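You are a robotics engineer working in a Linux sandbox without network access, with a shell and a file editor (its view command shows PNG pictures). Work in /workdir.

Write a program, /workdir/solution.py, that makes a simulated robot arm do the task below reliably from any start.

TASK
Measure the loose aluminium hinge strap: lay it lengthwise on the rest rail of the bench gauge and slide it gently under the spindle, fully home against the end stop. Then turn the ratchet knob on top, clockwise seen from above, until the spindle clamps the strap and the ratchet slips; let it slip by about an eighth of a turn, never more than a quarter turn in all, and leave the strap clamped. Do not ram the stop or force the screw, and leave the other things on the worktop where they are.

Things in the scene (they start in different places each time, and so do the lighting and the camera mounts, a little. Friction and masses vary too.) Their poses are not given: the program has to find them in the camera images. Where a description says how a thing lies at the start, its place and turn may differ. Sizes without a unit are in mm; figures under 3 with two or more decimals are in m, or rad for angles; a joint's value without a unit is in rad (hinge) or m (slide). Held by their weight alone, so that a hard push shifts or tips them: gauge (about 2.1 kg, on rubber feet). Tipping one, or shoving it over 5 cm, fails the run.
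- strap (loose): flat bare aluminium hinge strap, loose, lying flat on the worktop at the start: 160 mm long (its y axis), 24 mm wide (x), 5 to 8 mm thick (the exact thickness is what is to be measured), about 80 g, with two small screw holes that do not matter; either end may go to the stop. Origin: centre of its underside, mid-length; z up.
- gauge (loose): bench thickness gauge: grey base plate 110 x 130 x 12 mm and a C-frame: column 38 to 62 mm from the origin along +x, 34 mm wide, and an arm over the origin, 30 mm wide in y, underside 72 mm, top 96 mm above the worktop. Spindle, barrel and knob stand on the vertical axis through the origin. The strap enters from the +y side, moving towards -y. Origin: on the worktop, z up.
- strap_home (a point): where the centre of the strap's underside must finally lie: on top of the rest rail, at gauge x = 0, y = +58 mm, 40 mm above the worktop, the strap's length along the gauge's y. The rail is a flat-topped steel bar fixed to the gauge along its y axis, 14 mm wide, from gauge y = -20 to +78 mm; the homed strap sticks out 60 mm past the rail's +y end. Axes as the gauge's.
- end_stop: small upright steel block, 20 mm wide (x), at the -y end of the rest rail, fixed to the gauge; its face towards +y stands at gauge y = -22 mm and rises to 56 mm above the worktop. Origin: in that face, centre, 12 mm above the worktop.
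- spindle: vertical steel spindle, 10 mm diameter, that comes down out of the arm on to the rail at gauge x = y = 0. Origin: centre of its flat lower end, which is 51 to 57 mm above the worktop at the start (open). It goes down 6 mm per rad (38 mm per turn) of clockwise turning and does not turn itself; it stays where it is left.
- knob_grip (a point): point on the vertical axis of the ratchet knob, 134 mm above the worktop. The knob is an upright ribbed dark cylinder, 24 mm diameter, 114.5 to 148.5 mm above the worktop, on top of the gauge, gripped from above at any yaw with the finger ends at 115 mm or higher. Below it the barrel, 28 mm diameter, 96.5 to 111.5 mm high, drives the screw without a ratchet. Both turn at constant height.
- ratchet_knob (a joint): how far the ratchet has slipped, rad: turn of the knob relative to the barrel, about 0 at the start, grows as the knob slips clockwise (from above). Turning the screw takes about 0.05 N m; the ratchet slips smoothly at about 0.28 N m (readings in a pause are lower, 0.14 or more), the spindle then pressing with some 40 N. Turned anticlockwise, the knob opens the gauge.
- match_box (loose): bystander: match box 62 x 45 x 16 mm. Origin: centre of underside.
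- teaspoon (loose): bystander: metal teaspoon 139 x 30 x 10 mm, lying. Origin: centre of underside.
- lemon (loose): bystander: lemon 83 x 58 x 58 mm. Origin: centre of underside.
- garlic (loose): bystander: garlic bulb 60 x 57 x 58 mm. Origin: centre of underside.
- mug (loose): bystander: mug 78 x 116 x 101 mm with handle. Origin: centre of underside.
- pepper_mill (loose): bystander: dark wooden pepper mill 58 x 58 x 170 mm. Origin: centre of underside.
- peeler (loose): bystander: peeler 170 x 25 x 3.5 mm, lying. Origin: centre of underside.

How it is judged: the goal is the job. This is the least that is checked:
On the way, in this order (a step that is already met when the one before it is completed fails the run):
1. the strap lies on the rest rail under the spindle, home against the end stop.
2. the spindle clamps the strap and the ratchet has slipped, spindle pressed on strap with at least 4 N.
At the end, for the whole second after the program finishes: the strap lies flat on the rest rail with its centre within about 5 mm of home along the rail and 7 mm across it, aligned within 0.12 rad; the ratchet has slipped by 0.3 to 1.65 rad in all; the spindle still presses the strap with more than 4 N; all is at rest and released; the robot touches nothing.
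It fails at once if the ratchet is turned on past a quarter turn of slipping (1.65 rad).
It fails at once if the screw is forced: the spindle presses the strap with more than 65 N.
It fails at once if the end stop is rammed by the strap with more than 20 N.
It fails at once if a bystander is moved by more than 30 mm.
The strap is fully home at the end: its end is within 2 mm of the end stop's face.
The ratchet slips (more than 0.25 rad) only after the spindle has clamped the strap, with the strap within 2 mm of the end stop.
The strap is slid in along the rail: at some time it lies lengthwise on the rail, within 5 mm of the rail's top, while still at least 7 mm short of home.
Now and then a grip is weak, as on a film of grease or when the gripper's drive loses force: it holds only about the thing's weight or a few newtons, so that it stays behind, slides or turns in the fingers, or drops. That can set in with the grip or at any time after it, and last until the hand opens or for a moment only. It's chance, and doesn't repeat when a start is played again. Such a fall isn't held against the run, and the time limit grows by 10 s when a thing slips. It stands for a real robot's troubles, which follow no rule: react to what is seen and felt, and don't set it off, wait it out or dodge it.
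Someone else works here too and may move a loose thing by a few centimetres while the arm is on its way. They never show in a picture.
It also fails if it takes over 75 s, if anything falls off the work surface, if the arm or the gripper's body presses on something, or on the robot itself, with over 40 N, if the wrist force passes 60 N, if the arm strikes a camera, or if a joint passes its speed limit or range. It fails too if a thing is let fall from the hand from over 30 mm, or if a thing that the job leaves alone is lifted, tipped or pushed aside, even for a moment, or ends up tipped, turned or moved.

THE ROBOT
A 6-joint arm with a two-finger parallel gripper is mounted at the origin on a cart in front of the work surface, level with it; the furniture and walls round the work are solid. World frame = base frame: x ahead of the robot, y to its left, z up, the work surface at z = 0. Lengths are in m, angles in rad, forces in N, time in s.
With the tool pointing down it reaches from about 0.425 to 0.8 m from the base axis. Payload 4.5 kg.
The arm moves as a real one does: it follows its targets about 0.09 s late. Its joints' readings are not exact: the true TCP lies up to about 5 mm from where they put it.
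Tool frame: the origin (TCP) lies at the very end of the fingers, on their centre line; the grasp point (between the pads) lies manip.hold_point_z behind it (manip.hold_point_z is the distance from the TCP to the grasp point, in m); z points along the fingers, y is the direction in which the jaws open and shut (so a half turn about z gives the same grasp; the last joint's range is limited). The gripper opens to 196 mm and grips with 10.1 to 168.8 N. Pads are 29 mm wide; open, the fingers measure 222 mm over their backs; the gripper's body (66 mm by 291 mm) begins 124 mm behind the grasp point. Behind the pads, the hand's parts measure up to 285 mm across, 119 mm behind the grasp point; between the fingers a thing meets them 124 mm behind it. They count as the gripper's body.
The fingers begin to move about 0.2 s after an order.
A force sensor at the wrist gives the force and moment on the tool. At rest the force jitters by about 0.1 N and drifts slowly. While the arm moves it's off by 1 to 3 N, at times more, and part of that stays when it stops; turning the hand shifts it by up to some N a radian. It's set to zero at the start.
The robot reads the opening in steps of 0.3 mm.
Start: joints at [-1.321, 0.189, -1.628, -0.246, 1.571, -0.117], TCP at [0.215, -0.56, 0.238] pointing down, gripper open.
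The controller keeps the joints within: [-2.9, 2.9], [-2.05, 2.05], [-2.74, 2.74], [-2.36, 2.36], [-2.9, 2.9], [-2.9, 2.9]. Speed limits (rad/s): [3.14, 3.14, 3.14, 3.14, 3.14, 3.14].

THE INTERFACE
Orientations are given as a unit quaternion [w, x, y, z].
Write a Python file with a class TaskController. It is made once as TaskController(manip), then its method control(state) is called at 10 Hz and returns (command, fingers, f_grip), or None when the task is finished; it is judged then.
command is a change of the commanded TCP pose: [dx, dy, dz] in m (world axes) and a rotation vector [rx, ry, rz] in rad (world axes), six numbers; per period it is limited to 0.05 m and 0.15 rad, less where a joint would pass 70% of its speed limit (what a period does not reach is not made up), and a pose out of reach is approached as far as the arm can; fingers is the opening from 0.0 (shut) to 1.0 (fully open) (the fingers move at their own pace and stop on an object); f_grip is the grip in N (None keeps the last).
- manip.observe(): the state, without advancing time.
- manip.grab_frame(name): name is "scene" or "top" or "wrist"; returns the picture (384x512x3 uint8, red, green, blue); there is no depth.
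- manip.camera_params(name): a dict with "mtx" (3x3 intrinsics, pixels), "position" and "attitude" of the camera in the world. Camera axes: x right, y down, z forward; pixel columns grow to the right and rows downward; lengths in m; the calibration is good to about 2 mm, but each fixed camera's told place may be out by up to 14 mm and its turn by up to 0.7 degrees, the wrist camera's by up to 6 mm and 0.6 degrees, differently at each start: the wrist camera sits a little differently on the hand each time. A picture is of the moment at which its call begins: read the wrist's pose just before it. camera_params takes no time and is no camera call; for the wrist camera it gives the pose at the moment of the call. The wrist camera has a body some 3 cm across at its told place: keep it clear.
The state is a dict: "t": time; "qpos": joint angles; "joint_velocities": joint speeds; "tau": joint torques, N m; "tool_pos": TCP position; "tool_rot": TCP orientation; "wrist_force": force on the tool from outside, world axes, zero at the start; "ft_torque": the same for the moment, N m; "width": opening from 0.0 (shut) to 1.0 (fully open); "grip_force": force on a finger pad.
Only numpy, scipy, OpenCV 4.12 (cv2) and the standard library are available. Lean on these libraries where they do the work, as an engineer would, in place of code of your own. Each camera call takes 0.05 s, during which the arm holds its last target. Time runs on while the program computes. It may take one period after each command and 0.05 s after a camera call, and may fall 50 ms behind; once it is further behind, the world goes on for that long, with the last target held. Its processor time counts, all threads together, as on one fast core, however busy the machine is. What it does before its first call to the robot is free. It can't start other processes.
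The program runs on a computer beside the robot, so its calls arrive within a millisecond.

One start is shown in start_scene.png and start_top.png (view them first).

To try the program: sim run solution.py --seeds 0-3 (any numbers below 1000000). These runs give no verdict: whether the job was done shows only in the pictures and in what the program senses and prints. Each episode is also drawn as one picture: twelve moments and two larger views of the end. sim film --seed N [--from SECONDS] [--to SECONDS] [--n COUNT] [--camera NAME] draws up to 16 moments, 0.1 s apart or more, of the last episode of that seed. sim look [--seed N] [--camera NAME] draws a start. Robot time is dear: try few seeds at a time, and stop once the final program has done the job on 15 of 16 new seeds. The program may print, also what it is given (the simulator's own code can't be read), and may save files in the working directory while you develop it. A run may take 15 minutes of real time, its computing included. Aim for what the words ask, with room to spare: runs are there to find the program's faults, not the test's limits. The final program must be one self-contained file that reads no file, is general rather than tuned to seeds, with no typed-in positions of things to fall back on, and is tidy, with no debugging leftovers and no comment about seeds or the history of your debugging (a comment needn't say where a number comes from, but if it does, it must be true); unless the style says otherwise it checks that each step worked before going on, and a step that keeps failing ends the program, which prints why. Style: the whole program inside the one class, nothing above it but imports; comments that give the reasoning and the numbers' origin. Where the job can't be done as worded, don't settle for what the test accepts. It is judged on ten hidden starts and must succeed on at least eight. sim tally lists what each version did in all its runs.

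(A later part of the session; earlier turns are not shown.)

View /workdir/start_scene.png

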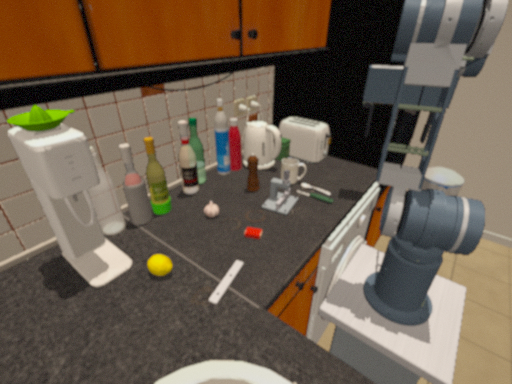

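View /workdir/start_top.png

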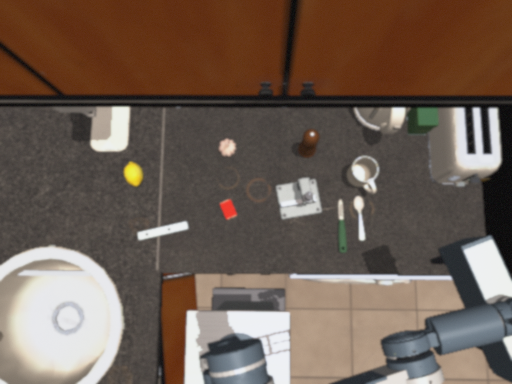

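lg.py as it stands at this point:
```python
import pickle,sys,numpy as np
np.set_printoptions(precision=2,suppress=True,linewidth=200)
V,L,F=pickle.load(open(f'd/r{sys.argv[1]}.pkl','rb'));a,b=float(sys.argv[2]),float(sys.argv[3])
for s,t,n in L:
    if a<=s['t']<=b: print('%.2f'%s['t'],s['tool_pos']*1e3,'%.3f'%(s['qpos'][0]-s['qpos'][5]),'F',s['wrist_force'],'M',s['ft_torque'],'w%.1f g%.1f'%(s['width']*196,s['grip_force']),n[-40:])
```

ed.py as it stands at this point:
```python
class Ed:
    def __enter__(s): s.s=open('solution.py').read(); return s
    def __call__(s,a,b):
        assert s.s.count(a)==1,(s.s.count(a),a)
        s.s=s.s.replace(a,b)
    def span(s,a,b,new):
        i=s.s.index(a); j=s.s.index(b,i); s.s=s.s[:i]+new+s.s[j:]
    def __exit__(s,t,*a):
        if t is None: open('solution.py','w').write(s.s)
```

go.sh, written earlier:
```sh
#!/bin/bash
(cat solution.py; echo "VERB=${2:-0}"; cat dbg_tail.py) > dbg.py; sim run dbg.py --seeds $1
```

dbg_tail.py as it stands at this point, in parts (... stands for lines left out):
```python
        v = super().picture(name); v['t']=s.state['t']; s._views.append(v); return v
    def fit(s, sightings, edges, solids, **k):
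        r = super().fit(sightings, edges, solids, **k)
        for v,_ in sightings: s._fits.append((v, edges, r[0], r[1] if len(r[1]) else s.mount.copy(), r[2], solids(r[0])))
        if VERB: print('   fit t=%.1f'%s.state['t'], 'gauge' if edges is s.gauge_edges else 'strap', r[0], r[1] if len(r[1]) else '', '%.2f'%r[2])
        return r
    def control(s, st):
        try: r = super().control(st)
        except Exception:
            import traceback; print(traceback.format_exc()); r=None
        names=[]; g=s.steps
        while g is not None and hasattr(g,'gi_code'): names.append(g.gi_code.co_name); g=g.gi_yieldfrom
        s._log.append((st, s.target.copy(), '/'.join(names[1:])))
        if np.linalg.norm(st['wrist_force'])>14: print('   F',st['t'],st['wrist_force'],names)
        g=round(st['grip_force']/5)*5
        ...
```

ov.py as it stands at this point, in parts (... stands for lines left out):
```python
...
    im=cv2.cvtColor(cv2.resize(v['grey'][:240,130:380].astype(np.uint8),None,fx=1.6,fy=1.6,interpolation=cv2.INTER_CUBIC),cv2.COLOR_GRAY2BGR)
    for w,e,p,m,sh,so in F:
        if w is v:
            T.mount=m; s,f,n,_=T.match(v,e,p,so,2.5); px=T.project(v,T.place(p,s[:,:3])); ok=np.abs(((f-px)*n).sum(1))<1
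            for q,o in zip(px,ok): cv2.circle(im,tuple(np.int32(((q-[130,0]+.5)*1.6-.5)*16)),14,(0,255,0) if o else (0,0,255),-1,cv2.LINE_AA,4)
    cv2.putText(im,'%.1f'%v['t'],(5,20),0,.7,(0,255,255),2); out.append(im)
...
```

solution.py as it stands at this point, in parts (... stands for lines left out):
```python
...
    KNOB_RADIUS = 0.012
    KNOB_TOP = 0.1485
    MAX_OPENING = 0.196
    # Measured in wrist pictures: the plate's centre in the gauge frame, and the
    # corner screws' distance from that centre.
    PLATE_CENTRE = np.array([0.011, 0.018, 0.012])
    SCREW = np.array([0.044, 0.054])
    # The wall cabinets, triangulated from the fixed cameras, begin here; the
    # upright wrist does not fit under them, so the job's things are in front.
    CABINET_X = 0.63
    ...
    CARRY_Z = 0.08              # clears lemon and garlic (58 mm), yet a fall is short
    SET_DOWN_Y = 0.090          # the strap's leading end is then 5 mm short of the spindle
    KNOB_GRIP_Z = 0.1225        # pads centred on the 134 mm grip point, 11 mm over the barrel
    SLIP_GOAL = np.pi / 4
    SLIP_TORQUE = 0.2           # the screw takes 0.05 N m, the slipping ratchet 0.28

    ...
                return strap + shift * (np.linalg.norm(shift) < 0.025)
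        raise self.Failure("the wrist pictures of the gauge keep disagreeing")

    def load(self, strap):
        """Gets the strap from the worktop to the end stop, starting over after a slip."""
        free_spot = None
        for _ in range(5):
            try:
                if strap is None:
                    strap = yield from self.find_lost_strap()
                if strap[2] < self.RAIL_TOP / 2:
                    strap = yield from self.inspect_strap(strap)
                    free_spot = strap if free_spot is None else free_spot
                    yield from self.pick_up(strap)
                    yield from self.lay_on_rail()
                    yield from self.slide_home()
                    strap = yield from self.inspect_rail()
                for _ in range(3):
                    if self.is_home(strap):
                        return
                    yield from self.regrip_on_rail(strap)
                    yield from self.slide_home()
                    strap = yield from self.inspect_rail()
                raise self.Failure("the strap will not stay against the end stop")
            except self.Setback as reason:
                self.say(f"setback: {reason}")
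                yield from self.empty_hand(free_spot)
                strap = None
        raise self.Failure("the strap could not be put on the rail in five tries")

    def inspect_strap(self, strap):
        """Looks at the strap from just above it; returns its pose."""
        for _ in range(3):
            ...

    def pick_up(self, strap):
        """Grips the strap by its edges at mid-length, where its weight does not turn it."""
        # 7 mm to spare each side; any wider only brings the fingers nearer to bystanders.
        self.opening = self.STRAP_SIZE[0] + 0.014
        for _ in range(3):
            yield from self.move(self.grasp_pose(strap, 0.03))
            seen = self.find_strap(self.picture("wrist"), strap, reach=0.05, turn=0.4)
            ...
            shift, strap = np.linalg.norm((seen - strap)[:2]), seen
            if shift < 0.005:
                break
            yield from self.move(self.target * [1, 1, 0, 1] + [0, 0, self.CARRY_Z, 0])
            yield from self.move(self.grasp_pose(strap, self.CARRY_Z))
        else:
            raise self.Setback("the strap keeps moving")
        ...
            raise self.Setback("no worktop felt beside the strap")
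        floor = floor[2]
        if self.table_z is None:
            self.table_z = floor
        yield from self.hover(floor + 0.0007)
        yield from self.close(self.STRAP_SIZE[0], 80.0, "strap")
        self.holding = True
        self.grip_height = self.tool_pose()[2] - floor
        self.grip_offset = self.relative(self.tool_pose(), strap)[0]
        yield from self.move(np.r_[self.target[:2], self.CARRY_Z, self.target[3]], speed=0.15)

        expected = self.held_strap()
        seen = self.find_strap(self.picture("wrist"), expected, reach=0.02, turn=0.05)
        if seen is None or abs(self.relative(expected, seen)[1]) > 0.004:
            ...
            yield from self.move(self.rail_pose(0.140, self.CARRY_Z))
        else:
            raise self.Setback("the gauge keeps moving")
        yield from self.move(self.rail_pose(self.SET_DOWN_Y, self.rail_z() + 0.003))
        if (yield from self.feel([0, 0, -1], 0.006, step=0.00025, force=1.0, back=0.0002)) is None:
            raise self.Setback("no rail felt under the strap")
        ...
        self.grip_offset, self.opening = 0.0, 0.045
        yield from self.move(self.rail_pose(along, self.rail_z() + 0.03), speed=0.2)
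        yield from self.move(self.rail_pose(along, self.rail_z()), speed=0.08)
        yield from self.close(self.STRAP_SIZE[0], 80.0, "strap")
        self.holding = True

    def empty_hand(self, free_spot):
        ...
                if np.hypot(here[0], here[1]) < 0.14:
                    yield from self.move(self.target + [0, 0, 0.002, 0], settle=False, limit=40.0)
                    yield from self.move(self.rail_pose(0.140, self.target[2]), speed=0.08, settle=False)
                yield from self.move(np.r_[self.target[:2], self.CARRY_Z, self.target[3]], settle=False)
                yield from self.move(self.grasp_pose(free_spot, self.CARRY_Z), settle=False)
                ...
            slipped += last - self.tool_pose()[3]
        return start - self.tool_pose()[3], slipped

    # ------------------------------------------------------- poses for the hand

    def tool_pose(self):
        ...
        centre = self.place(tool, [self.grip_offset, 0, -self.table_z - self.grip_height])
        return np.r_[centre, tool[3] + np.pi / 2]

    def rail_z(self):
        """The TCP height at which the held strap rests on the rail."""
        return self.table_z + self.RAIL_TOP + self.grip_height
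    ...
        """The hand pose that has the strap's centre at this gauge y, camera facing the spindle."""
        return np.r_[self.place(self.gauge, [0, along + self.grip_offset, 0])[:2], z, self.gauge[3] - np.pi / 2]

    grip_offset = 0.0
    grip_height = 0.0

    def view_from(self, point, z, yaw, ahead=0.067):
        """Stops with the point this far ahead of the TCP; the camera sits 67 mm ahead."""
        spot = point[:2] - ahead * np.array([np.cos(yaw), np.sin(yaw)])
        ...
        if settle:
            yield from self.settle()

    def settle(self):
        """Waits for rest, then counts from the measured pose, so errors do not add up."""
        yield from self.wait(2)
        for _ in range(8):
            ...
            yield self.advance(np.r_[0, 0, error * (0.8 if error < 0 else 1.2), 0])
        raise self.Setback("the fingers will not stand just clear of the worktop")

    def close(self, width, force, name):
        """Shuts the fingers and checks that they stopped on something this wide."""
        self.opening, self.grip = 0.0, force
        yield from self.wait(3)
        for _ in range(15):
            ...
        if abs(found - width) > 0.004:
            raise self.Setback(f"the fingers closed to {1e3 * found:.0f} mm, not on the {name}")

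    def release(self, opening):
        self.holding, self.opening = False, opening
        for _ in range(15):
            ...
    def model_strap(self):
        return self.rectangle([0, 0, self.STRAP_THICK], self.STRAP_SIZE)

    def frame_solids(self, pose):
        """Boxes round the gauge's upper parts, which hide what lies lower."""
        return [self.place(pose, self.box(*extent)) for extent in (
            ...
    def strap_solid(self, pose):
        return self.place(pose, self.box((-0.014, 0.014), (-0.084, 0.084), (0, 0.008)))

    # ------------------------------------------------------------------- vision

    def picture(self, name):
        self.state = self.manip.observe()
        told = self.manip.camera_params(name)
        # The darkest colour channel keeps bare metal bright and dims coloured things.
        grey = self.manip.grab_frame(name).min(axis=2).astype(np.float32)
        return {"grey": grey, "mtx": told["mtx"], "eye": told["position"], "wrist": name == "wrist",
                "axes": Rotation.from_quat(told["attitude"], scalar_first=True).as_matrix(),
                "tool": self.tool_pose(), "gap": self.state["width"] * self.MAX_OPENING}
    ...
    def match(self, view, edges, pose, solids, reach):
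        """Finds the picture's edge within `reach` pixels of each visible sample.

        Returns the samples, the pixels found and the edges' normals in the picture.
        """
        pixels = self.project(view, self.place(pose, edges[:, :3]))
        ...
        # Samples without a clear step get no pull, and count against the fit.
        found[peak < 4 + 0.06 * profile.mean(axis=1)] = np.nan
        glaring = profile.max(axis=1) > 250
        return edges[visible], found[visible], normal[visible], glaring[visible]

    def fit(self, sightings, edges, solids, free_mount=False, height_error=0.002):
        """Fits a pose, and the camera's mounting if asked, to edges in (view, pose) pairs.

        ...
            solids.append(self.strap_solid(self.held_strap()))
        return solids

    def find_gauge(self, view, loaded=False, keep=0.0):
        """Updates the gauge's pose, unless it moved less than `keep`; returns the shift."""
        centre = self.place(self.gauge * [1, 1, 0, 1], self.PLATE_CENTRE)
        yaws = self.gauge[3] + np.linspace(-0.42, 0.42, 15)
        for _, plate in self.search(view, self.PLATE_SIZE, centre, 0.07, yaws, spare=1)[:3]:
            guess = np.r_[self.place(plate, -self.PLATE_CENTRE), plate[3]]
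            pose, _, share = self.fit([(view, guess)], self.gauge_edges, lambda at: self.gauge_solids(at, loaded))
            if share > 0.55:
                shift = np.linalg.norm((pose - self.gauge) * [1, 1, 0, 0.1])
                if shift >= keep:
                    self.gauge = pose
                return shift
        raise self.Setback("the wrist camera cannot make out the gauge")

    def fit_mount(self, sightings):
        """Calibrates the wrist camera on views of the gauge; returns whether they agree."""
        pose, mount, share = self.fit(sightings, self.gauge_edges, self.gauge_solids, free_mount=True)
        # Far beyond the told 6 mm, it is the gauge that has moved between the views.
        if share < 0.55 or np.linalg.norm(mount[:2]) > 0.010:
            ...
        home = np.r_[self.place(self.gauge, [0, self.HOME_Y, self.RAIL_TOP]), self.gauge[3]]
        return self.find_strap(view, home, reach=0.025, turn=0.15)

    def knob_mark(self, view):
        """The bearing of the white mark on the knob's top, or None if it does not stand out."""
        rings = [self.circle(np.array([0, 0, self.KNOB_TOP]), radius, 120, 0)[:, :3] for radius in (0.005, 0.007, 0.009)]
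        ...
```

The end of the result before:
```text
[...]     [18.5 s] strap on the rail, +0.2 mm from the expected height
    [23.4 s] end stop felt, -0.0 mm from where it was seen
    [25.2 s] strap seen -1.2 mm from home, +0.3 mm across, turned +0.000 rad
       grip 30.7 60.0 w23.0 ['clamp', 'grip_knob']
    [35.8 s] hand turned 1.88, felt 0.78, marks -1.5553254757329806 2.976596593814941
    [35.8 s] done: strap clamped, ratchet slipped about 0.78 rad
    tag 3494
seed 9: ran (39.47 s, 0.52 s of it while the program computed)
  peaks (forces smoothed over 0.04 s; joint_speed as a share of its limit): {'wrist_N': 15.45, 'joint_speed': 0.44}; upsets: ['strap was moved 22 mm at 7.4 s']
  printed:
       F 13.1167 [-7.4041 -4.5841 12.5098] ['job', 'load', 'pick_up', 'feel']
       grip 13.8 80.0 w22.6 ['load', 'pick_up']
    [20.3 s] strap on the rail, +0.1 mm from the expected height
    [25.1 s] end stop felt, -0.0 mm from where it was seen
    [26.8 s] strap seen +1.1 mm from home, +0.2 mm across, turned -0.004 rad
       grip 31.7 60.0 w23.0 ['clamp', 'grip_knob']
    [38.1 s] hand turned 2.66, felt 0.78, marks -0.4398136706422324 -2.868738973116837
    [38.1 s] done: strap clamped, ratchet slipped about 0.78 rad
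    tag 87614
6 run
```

```bash
cd /workdir; cat > t4.py <<'E'
import pickle,sys,numpy as np,cv2
from solution import *
rows=[]
for tag in sys.argv[1:]:
    V,L,F=pickle.load(open(f'd/r{tag}.pkl','rb'));T=TaskController.__new__(TaskController);row=[];o=[]
    for v,e,p,m,sh,so in F[2:]:
        if len(e)>100:
            T.mount=m;T.gauge=p
            g=np.mgrid[-40:41,-40:41].reshape(2,-1).T*.0004
            px=T.project(v,T.place(p,np.c_[g[:,1],-g[:,0],np.full(len(g),.1485)])).reshape(81,81,2).astype(np.float32)
            im=cv2.remap(v['grey'],px[...,0],px[...,1],cv2.INTER_CUBIC);im=cv2.resize(im,(200,200));cv2.circle(im,(100,100),2,0,-1);row.append(im)
            k=T.knob_mark(v);o.append(round(float(k-p[3]),2) if k else None)
    print(o);rows.append(np.hstack(row[:8]))
cv2.imwrite('m.png',np.vstack(rows))
E
python3 t4.py 97470 81503 15183 90681 3494 87614; python3 lg.py 87614 31.5 37 | awk 'NR%2'
```

View /workdir/m.png

```text
[-0.91, -0.68, -0.79, -0.7, -0.74, -0.86, -0.95, 3.12]
[-1.5, -1.4, -1.43, -1.39, -1.45, -1.53, -1.59, 3.09]
[-1.21, -1.22, -1.09, -1.16, -1.21, -1.18, -1.19, -3.05]
[-1.31, -1.18, -1.2, -1.17, -1.22, -1.28, -1.39, 3.1]
[-1.43, -1.24, -1.21, -1.23, -1.26, -1.4, -1.42, 3.13]
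[-0.63, -0.5, -0.58, -0.52, -0.54, -0.61, -0.7, -3.03]
31.52 [ 466.35 -229.2   121.16] 0.942 F [-0.62  0.28 -0.12] M [-0.   -0.   -0.01] w49.9 g0.0 clamp/grip_knob/close/wait
31.72 [ 466.31 -229.16  121.12] 0.942 F [-2.39  1.36  1.86] M [ 0.34  0.5  -0.  ] w23.0 g60.0 clamp/grip_knob/close/wait
31.92 [ 466.31 -229.16  121.12] 0.923 F [-2.19  1.13  2.08] M [0.33 0.51 0.05] w23.0 g60.0 clamp/turn_knob
32.12 [ 466.3  -229.17  121.11] 0.810 F [-1.85  1.27  1.77] M [0.33 0.47 0.05] w23.0 g60.0 clamp/turn_knob
32.32 [ 466.31 -229.18  121.13] 0.690 F [-2.35  1.08  2.26] M [0.27 0.47 0.04] w23.0 g60.0 clamp/turn_knob
32.52 [ 466.3  -229.19  121.12] 0.570 F [-2.36  1.45  1.67] M [0.26 0.46 0.05] w23.0 g60.0 clamp/turn_knob
32.72 [ 466.29 -229.21  121.13] 0.450 F [-1.59  1.55  1.91] M [0.24 0.45 0.04] w23.0 g60.0 clamp/turn_knob
32.92 [ 466.28 -229.21  121.12] 0.330 F [-1.58  0.65  1.46] M [0.23 0.44 0.05] w23.0 g60.0 clamp/turn_knob
33.12 [ 466.28 -229.22  121.13] 0.210 F [-2.17  0.14  1.47] M [0.23 0.46 0.07] w23.0 g60.0 clamp/turn_knob
33.32 [ 466.29 -229.25  121.14] 0.090 F [-2.05  1.16  2.53] M [0.22 0.48 0.05] w23.0 g60.0 clamp/turn_knob
33.52 [ 466.25 -229.24  121.1 ] -0.030 F [-1.83  0.26  1.89] M [0.22 0.52 0.05] w23.0 g60.0 clamp/turn_knob
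33.72 [ 466.25 -229.25  121.13] -0.150 F [-2.01  1.07  2.58] M [0.23 0.57 0.06] w23.0 g60.0 clamp/turn_knob
33.92 [ 466.22 -229.26  121.11] -0.270 F [-1.14  0.23  3.31] M [0.17 0.51 0.06] w23.0 g60.0 clamp/turn_knob
34.12 [ 466.18 -229.26  121.09] -0.390 F [-1.19  0.52  4.37] M [0.1  0.45 0.06] w23.0 g60.0 clamp/turn_knob
34.32 [ 466.14 -229.23  121.08] -0.510 F [-1.16 -0.04  4.16] M [0.03 0.38 0.06] w23.0 g60.0 clamp/turn_knob
34.52 [ 466.05 -229.19  121.12] -0.630 F [ 0.05 -0.22  1.68] M [-0.23  0.05  0.06] w23.0 g60.0 clamp/turn_knob
34.72 [ 466.04 -229.16  121.14] -0.750 F [ 0.67 -0.43  2.53] M [-0.26 -0.01  0.04] w23.0 g60.0 clamp/turn_knob
34.92 [ 465.99 -229.15  121.13] -0.870 F [ 0.42 -1.28  1.07] M [-0.29 -0.08  0.05] w23.0 g60.0 clamp/turn_knob
35.12 [ 465.99 -229.13  121.14] -0.989 F [-0.26 -0.94  1.37] M [-0.21 -0.05  0.22] w23.0 g60.0 clamp/turn_knob
35.32 [ 465.97 -229.13  121.13] -1.109 F [0.42 0.25 1.62] M [-0.16 -0.05  0.3 ] w23.0 g60.0 clamp/turn_knob
35.52 [ 465.97 -229.11  121.15] -1.229 F [ 0.24 -0.49  0.69] M [-0.12 -0.09  0.28] w23.0 g60.0 clamp/turn_knob
35.72 [ 465.95 -229.11  121.13] -1.349 F [0.4  0.13 1.39] M [-0.04 -0.08  0.29] w23.0 g60.0 clamp/turn_knob
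35.92 [ 465.94 -229.1   121.13] -1.469 F [-0.2   0.61  1.44] M [ 0.04 -0.12  0.3 ] w23.0 g60.0 clamp/turn_knob
36.12 [ 465.94 -229.09  121.14] -1.589 F [1.25 0.32 1.34] M [ 0.09 -0.17  0.28] w23.0 g60.0 clamp/turn_knob
36.32 [ 465.93 -229.07  121.13] -1.695 F [0.51 0.62 0.86] M [ 0.18 -0.2   0.28] w23.0 g60.0 clamp/turn_knob/wait
36.52 [ 465.83 -228.98  121.23] -1.714 F [ 3.87 -1.48 -5.29] M [-0.36 -1.17  0.28] w23.0 g60.0 clamp/release/wait
36.72 [ 465.62 -228.86  121.3 ] -1.715 F [ 2.73 -1.75 -8.26] M [-0.46 -0.81  0.18] w23.0 g60.0 clamp/release/wait
36.92 [ 466.34 -229.21  122.48] -1.716 F [-0.2  -0.4  -0.13] M [ 0.    0.02 -0.  ] w48.2 g0.0 clamp/move
[ WARN:0@0.807] global loadsave.cpp:1063 imwrite_ Unsupported depth image for selected encoder is fallbacked to CV_8U.
```

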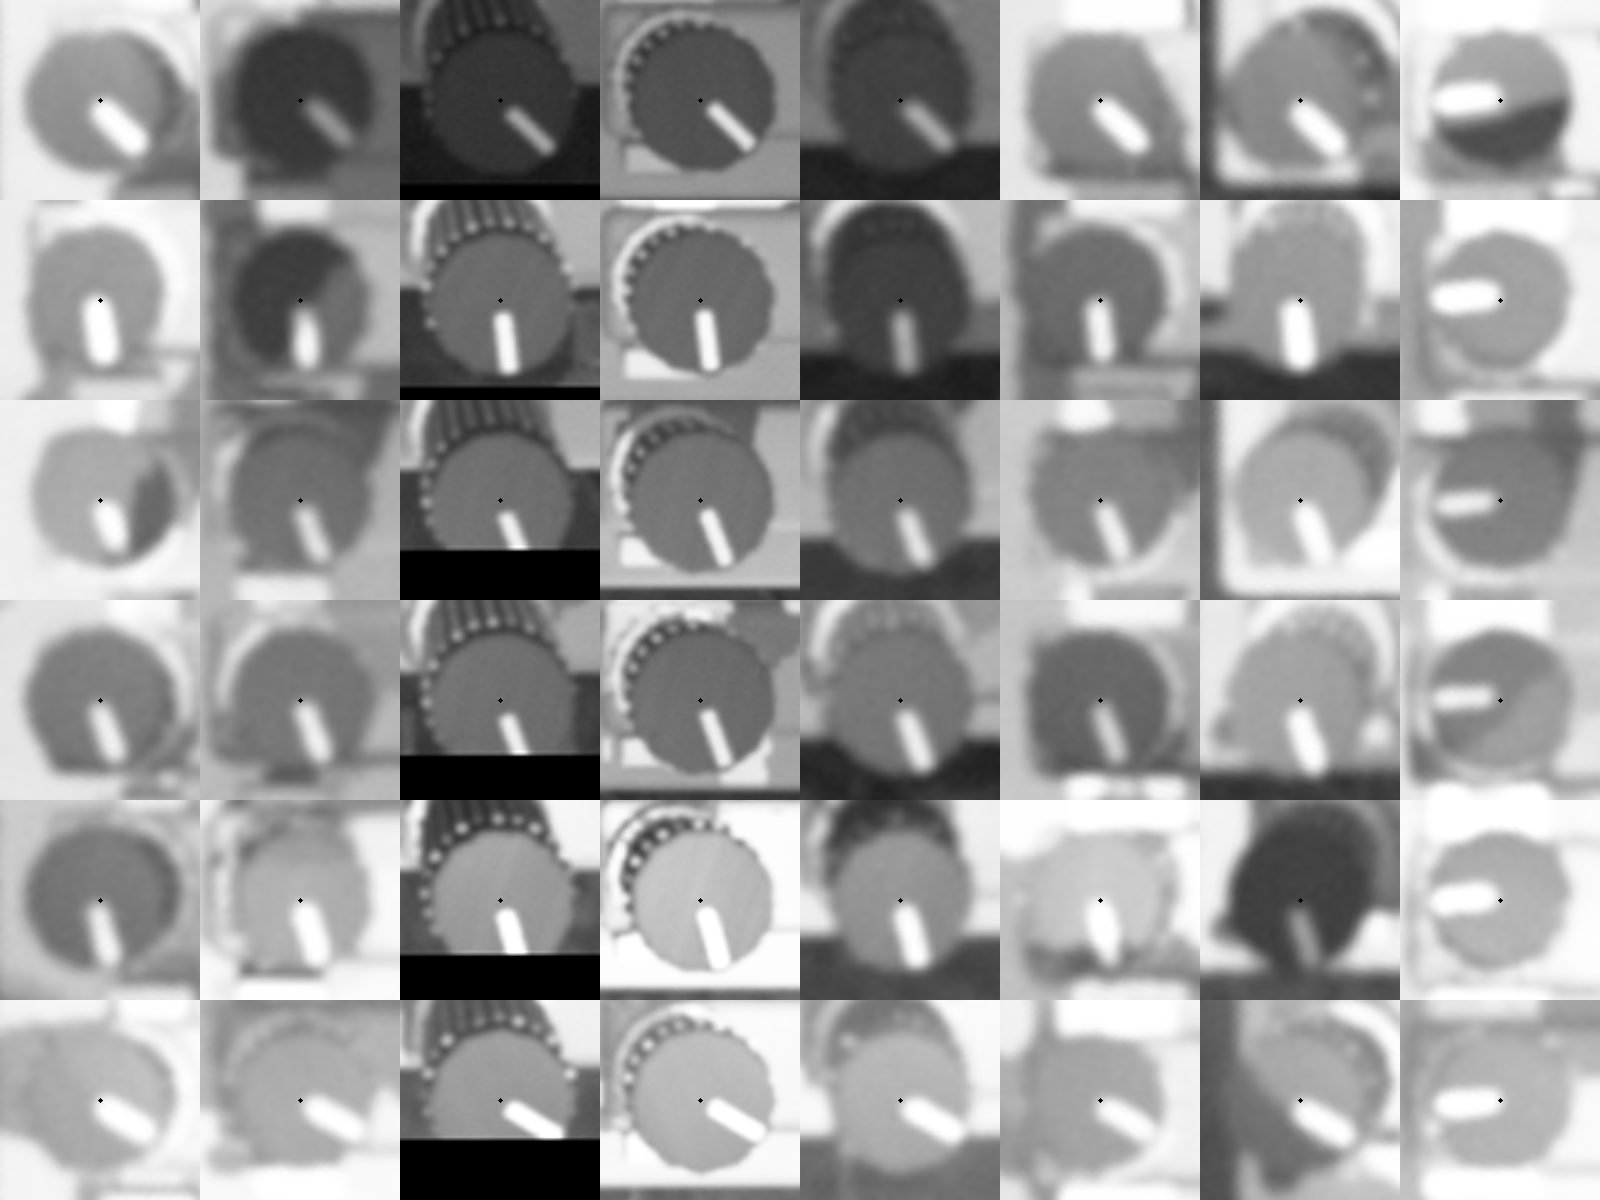

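```bash
cd /workdir; python3 - <<'E'
from ed import Ed
with Ed() as r:
    r.span('    # Measured in wrist pictures','    # The wall cabinets','''    # Fitted to wrist pictures: the centre of the plate's top in the gauge frame,
    # and the corner screws' distance from that centre.
    PLATE_CENTRE = np.array([0.011, 0.018, PLATE_TOP])
    SCREW = np.array([0.044, 0.054])
    # The gauge as x, y and z ranges. Ends that the description leaves open are
    # judged from pictures.
    PLATE_BOX = ((-0.044, 0.066), (-0.047, 0.083), (0.0, 0.012))
    RAIL_BOX = ((-0.007, 0.007), (-0.020, 0.078), (0.012, 0.040))
    FRAME_BOXES = (((0.038, 0.062), (-0.017, 0.017), (0.012, 0.096)),     # column
                   ((-0.016, 0.062), (-0.015, 0.015), (0.072, 0.096)),    # arm
                   ((-0.014, 0.014), (-0.014, 0.014), (0.096, 0.1485)),   # barrel and knob
                   ((-0.010, 0.010), (-0.032, -0.022), (0.012, 0.056)))   # end stop
''')
    r.span('    SLIP_GOAL =','    def control','''    PICK_OPENING = 0.038        # 7 mm to spare each side; wider only nears the bystanders
    FIRM_GRIP = 80.0            # at 30 N a few newtons from the rail tilted the strap in the pads
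    LIGHT_GRIP = 10.1           # the gripper's least
    SLIP_GOAL = np.pi / 4
    SLIP_TORQUE = 0.2           # the screw takes 0.05 N m, the slipping ratchet 0.28
    # Turn above SLIP_TORQUE that is not slip, as measured: the torque climbs for
    # another 0.09 rad, and the knob's mark ends some 0.1 rad behind the hand.
    WIND_UP = 0.09
    PAD_LOSS = 0.1

    def __init__(self, manip):
        cv2.setNumThreads(1)
        self.manip = manip
        self.state = manip.observe()
        self.target = self.tool_pose()      # where the commands so far lead
        self.opening = 0.05
        self.grip = self.FIRM_GRIP
        self.holding = False
        self.grip_offset = 0.0              # the held strap's centre, ahead of the TCP
        self.grip_height = 0.0              # the finger ends, above the held strap's underside
        self.mount = np.zeros(6)            # wrist camera's shift and turn from its told pose
        self.table_z = None                 # what the arm reads with its fingers on the worktop
        self.gauge = None
        self.free_spot = None               # where the strap first lay, so known to be clear
        self.gauge_edges = self.model_gauge()
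        self.strap_edges = self.model_strap()
        self.steps = self.job()

''')
    r('''    grip_offset = 0.0
    grip_height = 0.0

''','')
    r.span('    def load(','    def inspect_strap','''    def load(self, strap):
        """Gets the strap from the worktop to the end stop, starting over after a slip."""
        for _ in range(5):
            try:
                if strap is None:
                    strap = yield from self.recover_strap()
                if strap[2] < self.RAIL_TOP / 2:
                    strap = yield from self.inspect_strap(strap)
                    yield from self.pick_up(strap)
                    yield from self.lay_on_rail()
                else:
                    yield from self.regrip_on_rail(strap)
                yield from self.slide_home()
                yield from self.check_home()
                return
            except self.Setback as reason:
                self.say(f"setback: {reason}")
                yield from self.empty_hand()
                strap = None
        raise self.Failure("the strap could not be brought home in five tries")

''')
    r('''        # 7 mm to spare each side; any wider only brings the fingers nearer to bystanders.
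        self.opening = self.STRAP_SIZE[0] + 0.014
''','''        self.opening = self.PICK_OPENING
''')
    r('''            self.table_z = floor
''','''            self.table_z, self.free_spot = floor, strap
''')
    r.span('''        yield from self.close(self.STRAP_SIZE[0], 80.0, "strap")
        self.holding = True
        self.grip_height''','''        yield from self.move(np.r_[self.target[:2], self.CARRY_Z''','''        yield from self.grip_strap()
        self.grip_height = self.tool_pose()[2] - floor
        self.grip_offset = self.relative(self.tool_pose(), strap)[0]
''')
    r('''        yield from self.move(np.r_[self.target[:2], self.CARRY_Z, self.target[3]], speed=0.15)

''','''        yield from self.move_to_height(self.CARRY_Z, speed=0.15)

''')
    r('''            yield from self.move(self.target * [1, 1, 0, 1] + [0, 0, self.CARRY_Z, 0])
''','''            yield from self.move_to_height(self.CARRY_Z)
''')
    r.span('''        yield from self.move(self.rail_pose(self.SET_DOWN_Y, self.rail_z() + 0.003))''','    # ------------------------------------------------------- poses for the hand','''        # The strap's height is known from the worktop, but the arm's error is not
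        # quite the same over here, so the last 3 mm are felt for.
        yield from self.move(self.rail_pose(self.SET_DOWN_Y, self.rail_z() + 0.003), speed=0.03)
        contact = yield from self.feel([0, 0, -1], 0.006, step=0.00025, force=1.0, back=0.0002)
        if contact is None:
            raise self.Setback("no rail felt under the strap")
        self.say(f"strap on the rail, {1e3 * (contact[2] - self.rail_z()):+.1f} mm from the expected height")

    def slide_home(self):
        """Slides the held strap along the rail until the end stop is felt, and lets go."""
        inwards = self.place(self.gauge, [0, -1, 0]) - self.gauge[:3]
        # 10 mm/s up to 3 mm before where the camera puts the stop, then 3 mm/s. The
        # first force limit is above the sliding friction, both are far below 20 N.
        creep = 0.003
        yield from self.feel(inwards, self.short_of_home(self.held_strap()) - creep,
                             step=0.001, force=5.0, back=0.001)
        contact = yield from self.feel(inwards, 2 * creep, step=0.0003, force=3.0)
        short = self.short_of_home(self.held_strap())
        if short > 2 * creep:
            raise self.Setback("the strap is blocked on its way in")
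        yield from self.release(0.045)
        if contact is None:
            raise self.Setback("no end stop felt, so the strap may have slid in the fingers")
        self.say(f"end stop felt, {1e3 * short:+.1f} mm from where it was seen")

    def check_home(self):
        """Rises clear and checks by sight that the released strap lies as it should."""
        yield from self.move_to_height(self.CARRY_Z, settle=False)
        yield from self.view_from(self.place(self.gauge, [0, 0.08, 0]), self.SURVEY_Z, self.target[3])
        view = self.picture("wrist")
        self.find_gauge(view, loaded=True)
        strap = self.find_on_rail(view)
        if strap is None:
            raise self.Setback("the strap is not lying on the rail")
        across, _, _, turn = self.relative(self.gauge, strap)
        short = self.short_of_home(strap)
        self.say(f"strap seen {1e3 * short:+.1f} mm from home, {1e3 * across:+.1f} mm across, turned {turn:+.3f} rad")
        # The stop has been felt, which is surer than the camera's 1 mm or so; this
        # guards against a false contact or a strap dragged by the opening fingers.
        if short > 0.0025 or abs(across) > 0.004 or abs(turn) > 0.06:
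            raise self.Setback("the strap is not squarely home")

    def clamp(self):
        """Turns the knob until the ratchet has slipped an eighth of a turn.

        Fingers sliding on the knob can feel like the ratchet, so the slip is kept
        as two bounds: what was felt, and what the knob's white mark confirms.
        """
        least = most = 0.0
        for _ in range(4):
            try:
                before = yield from self.grip_knob()
            except self.Setback as reason:
                self.say(f"setback: {reason}")
                yield from self.release(0.05)
                yield from self.move_to_height(self.SURVEY_Z, limit=40.0)
                continue
            # Even by the upper bound the slip stays well short of a quarter turn.
            wanted = min(self.SLIP_GOAL - least, 1.3 - most)
            turned, free, firm = yield from self.turn_knob(wanted + self.WIND_UP + self.PAD_LOSS)
            yield from self.release(0.05)
            yield from self.move_to_height(self.SURVEY_Z, settle=False)
            after = yield from self.look_at_knob(self.target[3])

            felt = seen = max(firm - self.WIND_UP - self.PAD_LOSS, 0.0)
            if before is not None and after is not None:
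                lost = (turned - (before - after) + 0.6) % (2 * np.pi) - 0.6
                seen = max(turned - lost - free - self.WIND_UP, 0.0)
            self.say(f"hand turned {turned:.2f} rad; ratchet slip {felt:.2f} rad by feel, {seen:.2f} by the mark")
            least, most = least + min(seen, felt), most + felt
            if least > 0.5 or most > 1.15:
                self.say("done: the strap is home and clamped")
                return
            self.say("setback: the fingers slid on the knob")
        raise self.Failure("the ratchet could not be made to slip")

    def look_at_knob(self, yaw):
        """Measures the gauge from straight above; returns the bearing of the knob's mark."""
        yield from self.view_from(self.gauge[:3], self.SURVEY_Z, yaw)
        view = self.picture("wrist")
        self.find_gauge(view, loaded=True)
        return self.knob_mark(view)

    def grip_knob(self):
        """Puts the open fingers round the knob, on its axis; returns the bearing of its mark."""
        # This yaw leaves the last joint over 4 rad of clockwise travel.
        yaw = np.arctan2(self.gauge[1], self.gauge[0]) + 1.4
        self.opening = 0.05
        for _ in range(3):
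            mark = yield from self.look_at_knob(yaw)
            yield from self.move(np.r_[self.gauge[:2], self.SURVEY_Z, yaw])
            # This last view is partly hidden: it only tells whether the gauge has moved.
            if self.find_gauge(self.picture("wrist"), loaded=True, keep=0.004) < 0.004:
                break
        else:
            raise self.Setback("the gauge keeps moving")
        yield from self.move(np.r_[self.gauge[:2], self.table_z + self.KNOB_GRIP_Z, yaw], speed=0.1)
        self.rest = yield from self.tare()
        yield from self.close(2 * self.KNOB_RADIUS, "knob")
        return mark

    def turn_knob(self, wanted):
        """Turns clockwise at 0.6 rad/s until `wanted` has gone by at the ratchet's torque.

        Returns the hand's whole turn, the part before that torque was first
        reached, and the part at that torque.
        """
        rest_force, rest_torque = self.rest
        start = last = self.tool_pose()[3]
        free = firm = laboured = 0.0
        engaged = False
        # The spindle has 12 mm to go at most, which is 2 rad. Turning on well past
        # that, or for long at a middling torque, means that the fingers are sliding.
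        while free < 2.4 and laboured < 0.5:
            on_the_way = last - self.target[3] if engaged else 0.0
            step = min(0.06, wanted - firm - on_the_way)
            if step < 0.01:
                break
            # About 7 N sideways at this height would rock the gauge, so the hand yields.
            push = self.state["wrist_force"] - rest_force
            give = 3e-5 * (push - np.clip(push, -1.5, 1.5))
            yield self.advance(np.r_[np.clip(give, -0.0004, 0.0004), -step])
            yaw = self.tool_pose()[3]
            torque = self.state["ft_torque"][2] - rest_torque[2]
            engaged = torque > self.SLIP_TORQUE
            if engaged:
                firm += last - yaw
            elif firm > 0 or torque > self.SLIP_TORQUE / 2:
                laboured += last - yaw
            if firm == 0:
                free = start - yaw
            last = yaw
        yield from self.wait(2)
        yaw = self.tool_pose()[3]
        return start - yaw, free, firm + (last - yaw) * engaged

    # -------------------------------------------------------------- after a slip

    def empty_hand(self):
        """Leaves the hand open and high; a strap still in it goes back where it first lay."""
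        if self.holding:
            try:
                yield from self.put_back()
            except self.Setback as reason:
                self.say(f"while putting the strap back: {reason}")
                if self.holding:
                    raise self.Failure("the strap cannot be put down") from reason
        yield from self.release(self.PICK_OPENING)
        yield from self.move_to_height(self.SURVEY_Z, limit=40.0)

    def put_back(self):
        """Lays the held strap flat on the free spot, however it hangs in the fingers."""
        away = (self.target - self.gauge) * [1, 1, 0, 0]
        distance = np.linalg.norm(away)
        yield from self.move_to_height(self.target[2] + 0.002, settle=False, limit=40.0)
        if distance < 0.13:     # its end may be under the gauge's arm
            yield from self.move(self.target + away * (0.13 / distance - 1), speed=0.08, settle=False)
        # A tilted strap reaches up to 40 mm below the fingers.
        height = self.CARRY_Z + 0.04
        yield from self.move_to_height(height, speed=0.2, settle=False)
        yield from self.move(self.grasp_pose(self.free_spot, height), speed=0.25, settle=False)
        yield from self.move_to_height(0.045, speed=0.2, settle=False)
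        # Lightly held, it swivels or slides in the pads as the worktop meets it.
        self.grip = self.LIGHT_GRIP
        yield from self.move_to_height(self.table_z + 0.003, speed=0.04, limit=35.0)

    def recover_strap(self):
        """Finds the strap again; returns its pose, lying level on the rail or the worktop."""
        strap, pitch = yield from self.measure_lie((yield from self.find_lost_strap()))
        across, _, height, turn = self.relative(self.gauge, strap)
        self.say(f"strap found {1e3 * height:.0f} mm above the worktop, sloping {pitch:+.2f} rad")
        level = abs(pitch) < 0.05
        if level and abs(height - self.RAIL_TOP) < 0.006 and abs(across) < 0.008 and abs(self.wrap(turn, np.pi)) < 0.2:
            return strap

        # The nearest place to its middle at which the hand has room.
        view = self.picture("wrist")
        for along in (0.0, 0.015, -0.015, 0.03, -0.03, 0.045, -0.045, 0.06, -0.06):
            spot = self.place(strap, [0, along * np.cos(pitch), along * np.sin(pitch)])
            # Finger ends 5 mm under the strap there, since its height is only seen.
            grasp = np.r_[spot[:2], max(spot[2] - self.gauge[2] - 0.005, 0.002), self.grasp_yaw(strap)]
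            if self.hand_fits(view, grasp):
                break
        else:
            raise self.Failure("the strap has fallen where the hand cannot get at it")
        if level and height < 0.004 and along == 0:
            return strap * [1, 1, 0, 1]

        self.opening = self.PICK_OPENING + 0.004
        yield from self.move(np.r_[grasp[:2], self.SURVEY_Z, grasp[3]], settle=False)
        yield from self.move_to_height(self.table_z + grasp[2] + 0.02, speed=0.2)
        if (yield from self.feel([0, 0, -1], 0.02, step=0.0008, force=2.0, back=0.002)) is not None:
            raise self.Setback("something is in the way of the fingers")
        yield from self.grip_strap()
        yield from self.put_back()
        yield from self.release(self.PICK_OPENING)
        yield from self.move_to_height(self.CARRY_Z, settle=False)
        return self.free_spot

    def find_lost_strap(self):
        """Searches from above, first right here, then along the way to the gauge."""
        self.opening = 0.06
        for spot in (None, [0, 0.12, 0], [0, 0.28, 0], [0, 0, 0]):
            if spot is not None:
                yield from self.view_from(self.place(self.gauge, spot), self.SURVEY_Z, self.gauge[3] - np.pi / 2)
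            view = self.picture("wrist")
            strap = self.find_strap(view, self.target * [1, 1, 0, 1], reach=0.2, turn=np.pi / 2)
            if strap is None:
                strap = self.find_on_rail(view)
            if strap is not None:
                return strap
        raise self.Failure("the strap is lost")

    def measure_lie(self, strap):
        """The pose and slope of a strap that may lean on something, from two views 80 mm apart."""
        views = []
        for side in (-0.04, 0.04):
            yield from self.view_from(self.place(strap, [side, 0, 0]), self.SURVEY_Z, self.grasp_yaw(strap))
            views.append(self.picture("wrist"))
        # Start from every likely way of lying: level at some height, or with one end down.
        fits = []
        for height, pitch in [(0, 0), (0.016, 0), (0.04, 0)] + [(0, p) for p in (-0.5, -0.3, -0.15, 0.15, 0.3, 0.5)]:
            half = self.STRAP_SIZE[1] / 2
            centre = self.place(strap * [1, 1, 0, 1], [0, np.sign(pitch) * half * (np.cos(pitch) - 1), 0])
            guess = np.r_[centre[:2], height + half * abs(np.sin(pitch)), strap[3]]
            fits.append(self.fit([(view, guess) for view in views], self.strap_edges,
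                                 lambda _: self.strap_hiders(), pitch=pitch))
        best = max(fits, key=lambda fit: fit["share"] - fit["cost"])
        if best["share"] < 0.6:
            raise self.Setback("what was taken for the strap is not it")
        return best["pose"], best["pitch"]

    def hand_fits(self, view, grasp):
        """Whether the hand at this pose clears the gauge and any coloured bystander."""
        fingers = self.place(grasp, self.box(np.linspace(-0.017, 0.017, 5), (-0.037, -0.027, -0.017, 0.017, 0.027, 0.037), [0]))
        body = self.place(grasp, self.box(np.linspace(-0.036, 0.036, 7), np.linspace(-0.15, 0.15, 25), [0.128]))
        frame = self.gauge * [1, 1, 0, 1]
        points = np.array([self.relative(frame, np.r_[point, 0])[:3] for point in np.r_[fingers, body]])
        for x, y, z in (self.PLATE_BOX, self.RAIL_BOX, *self.FRAME_BOXES):
            if np.all((points > [x[0], y[0], -1]) & (points < [x[1], y[1], z[1] + 0.002]), axis=1).any():
                return False
        cols, rows = np.clip(self.project(view, fingers).round().astype(int), 0, [511, 383]).T
        return not view["vivid"][rows, cols].any()

    def regrip_on_rail(self, strap):
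        """Takes a fresh grip on a strap that lies on the rail, which also squares it up."""
        along = self.relative(self.gauge, strap)[1]
        self.grip_offset, self.opening = 0.0, 0.045
        yield from self.move(self.rail_pose(along, self.SURVEY_Z), settle=False)
        yield from self.move_to_height(self.rail_z() + 0.02, speed=0.2)
        yield from self.move(self.rail_pose(along, self.rail_z()), speed=0.05)
        yield from self.grip_strap()

''')
    r('''    def rail_z(self):''','''    def short_of_home(self, strap):
        return self.relative(self.gauge, strap)[1] - self.HOME_Y

    def rail_z(self):''')
    r('''    def settle(self):
        """Waits for rest, then counts from the measured pose, so errors do not add up."""''','''    def move_to_height(self, z, **how):
        yield from self.move(np.r_[self.target[:2], z, self.target[3]], **how)

    def settle(self):
        """Waits for rest, then draws the target to the measured pose, so errors do not add up."""''')
    r('def close(self, width, force, name)','def close(self, width, name)')
    r('= 0.0, force','= 0.0, self.FIRM_GRIP')
    r('''    def release(self''','''    def grip_strap(self):
        yield from self.close(self.STRAP_SIZE[0], "strap")
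        self.holding = True

    def release(self''')
    r.span('    def frame_solids','    # ------------------------------------------------------------------- vision','''    def solids(self, pose, *boxes):
        """The world corners of boxes given in the pose's frame."""
        return [self.place(pose, self.box(*box)) for box in boxes]

    def gauge_hiders(self, pose, loaded=False):
        """What hides the plate of a gauge at this pose."""
        hiders = self.solids(pose, self.RAIL_BOX, *self.FRAME_BOXES)
        strap = ((-0.014, 0.014), (-0.084, 0.084), (0, 0.008))
        if loaded:
            hiders += self.solids(self.home(pose), strap)
        if self.holding:
            hiders += self.solids(self.held_strap(), strap)
        return hiders

    def strap_hiders(self):
        """The whole gauge: in strong light the strap cannot be told from the plate behind it."""
        return self.solids(self.gauge, self.PLATE_BOX, self.RAIL_BOX, *self.FRAME_BOXES)

    def home(self, gauge):
        return np.r_[self.place(gauge, [0, self.HOME_Y, self.RAIL_TOP]), gauge[3]]

''')
    r('''        grey = self.manip.grab_frame(name).min(axis=2).astype(np.float32)
        return {"grey": grey, "mtx"''','''        image = self.manip.grab_frame(name).astype(np.float32)
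        grey = image.min(axis=2)
        return {"grey": grey, "vivid": image.max(axis=2) > 2 * grey + 20,
                "mtx"''')
    r.span('    def fit(self','    def find_gauge','''    def fit(self, sightings, edges, hiders, free_mount=False, pitch=None):
        """Fits an edge model to the pictures in (view, starting pose) pairs.

        The thing lies level at about the starting height, unless a starting pitch
        is given. The result's "share" is the part of the samples that agree.
        """
        views, poses = zip(*sightings)
        leaning = pitch is not None
        # The unknowns: x, y, z, yaw, pitch; how far bright faces bleed outwards, in
        # pixels, plain and overexposed; the camera's mounting, if it is free, with
        # spreads of about two thirds of its told limits.
        prior = np.r_[np.mean(poses, axis=0), pitch or 0.0, np.zeros(2 + 6 * free_mount)]
        spread = np.r_[0.02, 0.02, 0.02 if leaning else 0.002, 0.2, 0.3 * leaning,
                       0.5, 0.8, [0.004] * 3, [0.007] * 3][:len(prior)]

        def pitched(samples, angle):
            return Rotation.from_euler("x", angle).apply(samples[:, :3])

        def misses(scaled, matches):
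            values = prior + scaled * spread
            result = []
            for view, (samples, found, normal, glaring) in zip(views, matches):
                points = self.place(values, pitched(samples, values[4]))
                pixels = self.project(view, points, values[7:] if free_mount else None)
                bleed = np.where(glaring, values[6], values[5]) * (samples[:, 5] > 0)
                result.append(((found - pixels) * normal).sum(axis=1) - bleed)
            return np.concatenate(result)

        def residuals(scaled, matches):
            # A Cauchy loss on the edges alone, so that stray shadows do not pull.
            miss = np.nan_to_num(misses(scaled, matches))
            return np.r_[np.sign(miss) * 0.6 * np.sqrt(np.log1p((miss / 0.6) ** 2)), scaled]

        scaled, values = np.zeros(len(prior)), prior
        for reach in (2.5,) if free_mount else (5.0, 3.0, 2.5):
            matches = []
            for view, pose in zip(views, poses):
                points = pitched(edges, values[4])
                visible, *found = self.match(view, np.c_[points, edges[:, 3:]], pose, hiders(pose), reach)
                matches.append([column[visible] for column in (edges, *found)])
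            scaled = least_squares(residuals, scaled, args=(matches,), max_nfev=25).x
            values = prior + scaled * spread
            poses = [values[:4]] * len(views)
        miss = np.abs(misses(scaled, matches))
        agree = miss < 1.0
        # It takes both sides and an end to pin a pose down.
        normals = np.concatenate([match[0][:, 3:5] for match in matches])[agree]
        enough = min((normals[:, 0] > 0.9).sum(), (normals[:, 0] < -0.9).sum(), (abs(normals[:, 1]) > 0.9).sum()) >= 4
        return {"pose": values[:4], "pitch": values[4], "mount": values[7:],
                "share": agree.mean() if enough else 0.0, "cost": miss[agree].mean() if enough else 1.0}

''')
    r("return edges[visible], found[visible], normal[visible], glaring[visible]","return visible, found, normal, glaring")
    r("Returns the samples, the pixels found and the edges' normals in the picture.","Returns, per sample: whether it is visible, the pixel found, the edge's normal\n        in the picture, and whether the picture is overexposed there.")
    r('''            pose, _, share = self.fit([(view, guess)], self.gauge_edges, lambda at: self.gauge_solids(at, loaded))
            if share > 0.55:
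                shift = np.linalg.norm((pose - self.gauge) * [1, 1, 0, 0.1])
                if shift >= keep:
                    self.gauge = pose''','''            fit = self.fit([(view, guess)], self.gauge_edges, lambda pose: self.gauge_hiders(pose, loaded))
            if fit["share"] > 0.55:
                # A turn counts as what it moves a point 0.1 m out along the rail.
                shift = np.linalg.norm((fit["pose"] - self.gauge) * [1, 1, 0, 0.1])
                if shift >= keep:
                    self.gauge = fit["pose"]''')
    r.span('        pose, mount, share = self.fit(sightings','    def knob_mark','''        fit = self.fit(sightings, self.gauge_edges, self.gauge_hiders, free_mount=True)
        # Far beyond the told 6 mm, it is the gauge that has moved between the views.
        if fit["share"] < 0.55 or np.linalg.norm(fit["mount"][:2]) > 0.009:
            return False
        self.gauge, self.mount = fit["pose"], fit["mount"]
        return True

    def find_strap(self, view, guess, reach, turn):
        """The pose of a level strap near the guess and at about its height, or None."""
        hiders = self.strap_hiders()
        yaws = guess[3] + np.linspace(-turn, turn, 2 * int(turn / 0.05) + 1)
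        top = np.array([0, 0, self.STRAP_THICK, 0])
        for score, pose in self.search(view, self.STRAP_SIZE, (guess + top)[:3], reach, yaws, solids=hiders)[:3]:
            if score > 0.45:
                fit = self.fit([(view, pose - top)], self.strap_edges, lambda _: hiders)
                if fit["share"] > 0.6:
                    return fit["pose"]
        return None

    def find_on_rail(self, view):
        """The pose of a strap that lies along the rail, or None."""
        return self.find_strap(view, self.home(self.gauge), reach=0.025, turn=0.15)

''')
E
python3 - <<'E'
s=open('/workdir/dbg_tail.py').read()
s=s.replace("r[0], r[1] if len(r[1]) else s.mount.copy(), r[2], solids(r[0])","r['pose'], r['mount'] if len(r['mount']) else s.mount.copy(), r['share'], solids(r['pose'])")
s=s.replace("r[0], r[1] if len(r[1]) else '', '%.2f'%r[2])","r['pose'], r['mount'] if len(r['mount']) else '', '%.2f %.2f p%.2f'%(r['share'],r['cost'],r['pitch']))")
s=s.replace("        s._log.append(","""        if r is not None and FAULT: r=s._fault(st,r,names)
        s._log.append(""")
s+='''    _done=False; _on=False; _n=0
    def _fault(s,st,r,names):
        kind=FAULT[int(s._views[0]['eye'][0]*1e6)%len(FAULT)] if len(FAULT)>1 else FAULT[0]
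        if not s._done:
            y=s.relative(s.gauge,s.tool_pose())[1] if s.gauge is not None else 9; z=st['tool_pos'][2]
            trig={'lift':s.holding and 'pick_up' in names,'carry':'lay_on_rail' in names and y<0.26,'pre':'lay_on_rail' in names and y<.142,
              'hover':'lay_on_rail' in names and 'feel' in names,'slide':'slide_home' in names and y<.072,'knob':'turn_knob' in names and st['ft_torque'][2]>.2}[kind]
            if trig: s._done=s._on=True; print('   FAULT',kind,st['t'])
        if s._on:
            s._n+=1
            if s.opening>0: s._on=False
            elif kind=='knob': return r[0],0.,10.1
            elif kind=='slide' or s._n<4: return r[0],0.03/.196,r[2]
        return r
'''
open('/workdir/dbg_tail.py','w').write(s)
E
sed -i 's/echo "VERB=${2:-0}"/echo "VERB=${2:-0}; FAULT=\\"$3\\".split()"/' go.sh
sed -i 's/s,f,n,_=T.match(v,e,p,so,2.5);/vi,f,n,_=T.match(v,e,p,so,2.5); s,f,n=e[vi],f[vi],n[vi];/' ov.py
./go.sh 5 1 hover; ./go.sh 6 0 knob;  ./go.sh 8 0 slide
```

```text
seed 5: stopped at 21.42 s: the arm or the gripper's body pressed on something with over 40 N (arm wrist2 on upper_back_c9) (21.42 s, 0.93 s of it while the program computed)
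  peaks (forces smoothed over 0.04 s; joint_speed as a share of its limit): {'wrist_N': 17.07, 'joint_speed': 0.41}
  printed:
       fit t=2.9 gauge [ 0.5092 -0.1749 -0.0023 -0.1306]  0.91 0.23 p0.00
       fit t=5.8 gauge [ 0.5035 -0.1798 -0.0028 -0.1305]  0.93 0.23 p0.00
       fit t=5.8 gauge [ 0.5057 -0.1767 -0.0032 -0.1303] [-0.0016  0.0026 -0.0024 -0.0038  0.0007  0.    ] 0.95 0.22 p0.00
       fit t=7.6 strap [ 0.379   0.2556  0.0004 -0.1851]  1.00 0.10 p0.00
       fit t=8.5 strap [ 0.3789  0.2555  0.0008 -0.1843]  1.00 0.10 p0.00
       F 11.8083 [-7.0409 -4.3135 14.4896] ['job', 'load', 'pick_up', 'feel']
       grip 12.5 80.0 w22.6 ['load', 'pick_up']
       fit t=13.6 strap [ 0.3791  0.2556  0.0813 -0.1856]  1.00 0.09 p0.00
       fit t=15.5 gauge [ 0.5056 -0.1774 -0.0021 -0.1289]  0.89 0.25 p0.00
       fit t=16.3 gauge [ 0.5059 -0.1771 -0.0027 -0.13  ]  0.84 0.24 p0.00
       FAULT hover 17.0583
    [17.7 s] setback: the strap has slipped out of the fingers
       F 17.7583 [-1.4294  3.3396 13.5965] ['job', 'load', 'empty_hand', 'release', 'wait']
       F 17.8583 [-1.3205  2.9931 14.03  ] ['job', 'load', 'empty_hand', 'release', 'wait']
       fit t=19.2 strap [ 0.5438 -0.087   0.0001 -3.2933]  0.00 1.00 p0.00
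       fit t=19.2 strap [ 0.5435 -0.0867  0.0001 -0.1649]  0.00 1.00 p0.00
       fit t=19.2 strap [ 0.5439 -0.0854  0.0001 -3.2988]  0.00 1.00 p0.00
       fit t=19.2 strap [ 0.5396 -0.0971  0.0374 -0.1584]  0.00 1.00 p0.00
       fit t=19.2 strap [ 0.5341 -0.13    0.0374 -0.1646]  0.00 1.00 p0.00
       fit t=19.2 strap [ 0.5392 -0.0988  0.0374 -0.1612]  0.00 1.00 p0.00
       fit t=20.2 strap [ 0.5496 -0.0542  0.0001 -0.1574]  1.00 0.09 p0.00
seed 5 drawn, picture: /workdir/pics/film_13_5.png
1 run
seed 6: ran (37.83 s, 0.63 s of it while the program computed)
  peaks (forces smoothed over 0.04 s; joint_speed as a share of its limit): {'wrist_N': 16.69, 'joint_speed': 0.43}
  printed:
       grip 12.5 80.0 w22.6 ['load', 'pick_up']
    [18.6 s] strap on the rail, +0.1 mm from the expected height
       grip 19.2 6.3 w24.0 ['load', 'slide_home']
       grip 19.3 80.0 w22.6 ['load', 'slide_home']
       F 23.4333 [-1.0477  5.0215 13.5329] ['job', 'load', 'slide_home', 'feel']
       F 23.5333 [-1.4832  5.9819 14.3873] ['job', 'load', 'slide_home', 'feel']
       F 23.6333 [-1.8548  7.1049 15.1676] ['job', 'load', 'slide_home', 'feel']
       F 23.7333 [-2.1469  6.382  15.3028] ['job', 'load', 'slide_home', 'release', 'wait']
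       F 23.8333 [-1.6519  3.9429 14.2013] ['job', 'load', 'slide_home', 'release', 'wait']
       F 23.9333 [-1.4641  3.9477 14.1488] ['job', 'load', 'slide_home', 'release', 'wait']
    [24.1 s] end stop felt, -0.3 mm from where it was seen
    [25.5 s] strap seen +0.8 mm from home, +1.1 mm across, turned +0.001 rad
       grip 30.9 80.0 w23.0 ['clamp', 'grip_knob']
       FAULT knob 33.2833
       grip 33.4 10.1 w23.6 ['clamp', 'turn_knob']
    [36.5 s] hand turned 2.19 rad; ratchet slip 0.78 rad by feel, 0.60 by the mark
    [36.5 s] done: the strap is home and clamped
    tag 89190
seed 6 drawn, picture: /workdir/pics/film_14_6.png
1 run
seed 8: ran (68.99 s, 1.19 s of it while the program computed)
  peaks (forces smoothed over 0.04 s; joint_speed as a share of its limit): {'wrist_N': 15.83, 'joint_speed': 0.42}; upsets: ['strap was moved 16 mm at 6.4 s']
  printed:
       F 11.35 [-7.3336 -1.6228 13.6215] ['job', 'load', 'pick_up', 'feel']
       grip 12.1 80.0 w22.6 ['load', 'pick_up']
    [17.8 s] strap on the rail, -0.1 mm from the expected height
       FAULT slide 19.9
    [23.8 s] setback: no end stop felt, so the strap may have slid in the fingers
    [27.6 s] strap found 38 mm above the worktop, sloping -0.06 rad
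       grip 33.0 80.0 w23.3 ['load', 'recover_strap']
       grip 36.9 10.1 w24.0 ['load', 'recover_strap']
       grip 43.2 80.0 w22.6 ['load', 'pick_up']
    [48.9 s] strap on the rail, -0.0 mm from the expected height
    [54.3 s] end stop felt, -0.5 mm from where it was seen
    [55.7 s] strap seen +0.2 mm from home, +0.9 mm across, turned -0.001 rad
       grip 61.0 80.0 w23.0 ['clamp', 'grip_knob']
    [67.5 s] hand turned 2.79 rad; ratchet slip 0.78 rad by feel, 0.69 by the mark
    [67.5 s] done: the strap is home and clamped
    tag 83643
seed 8 drawn, picture: /workdir/pics/film_15_8.png
1 run
```

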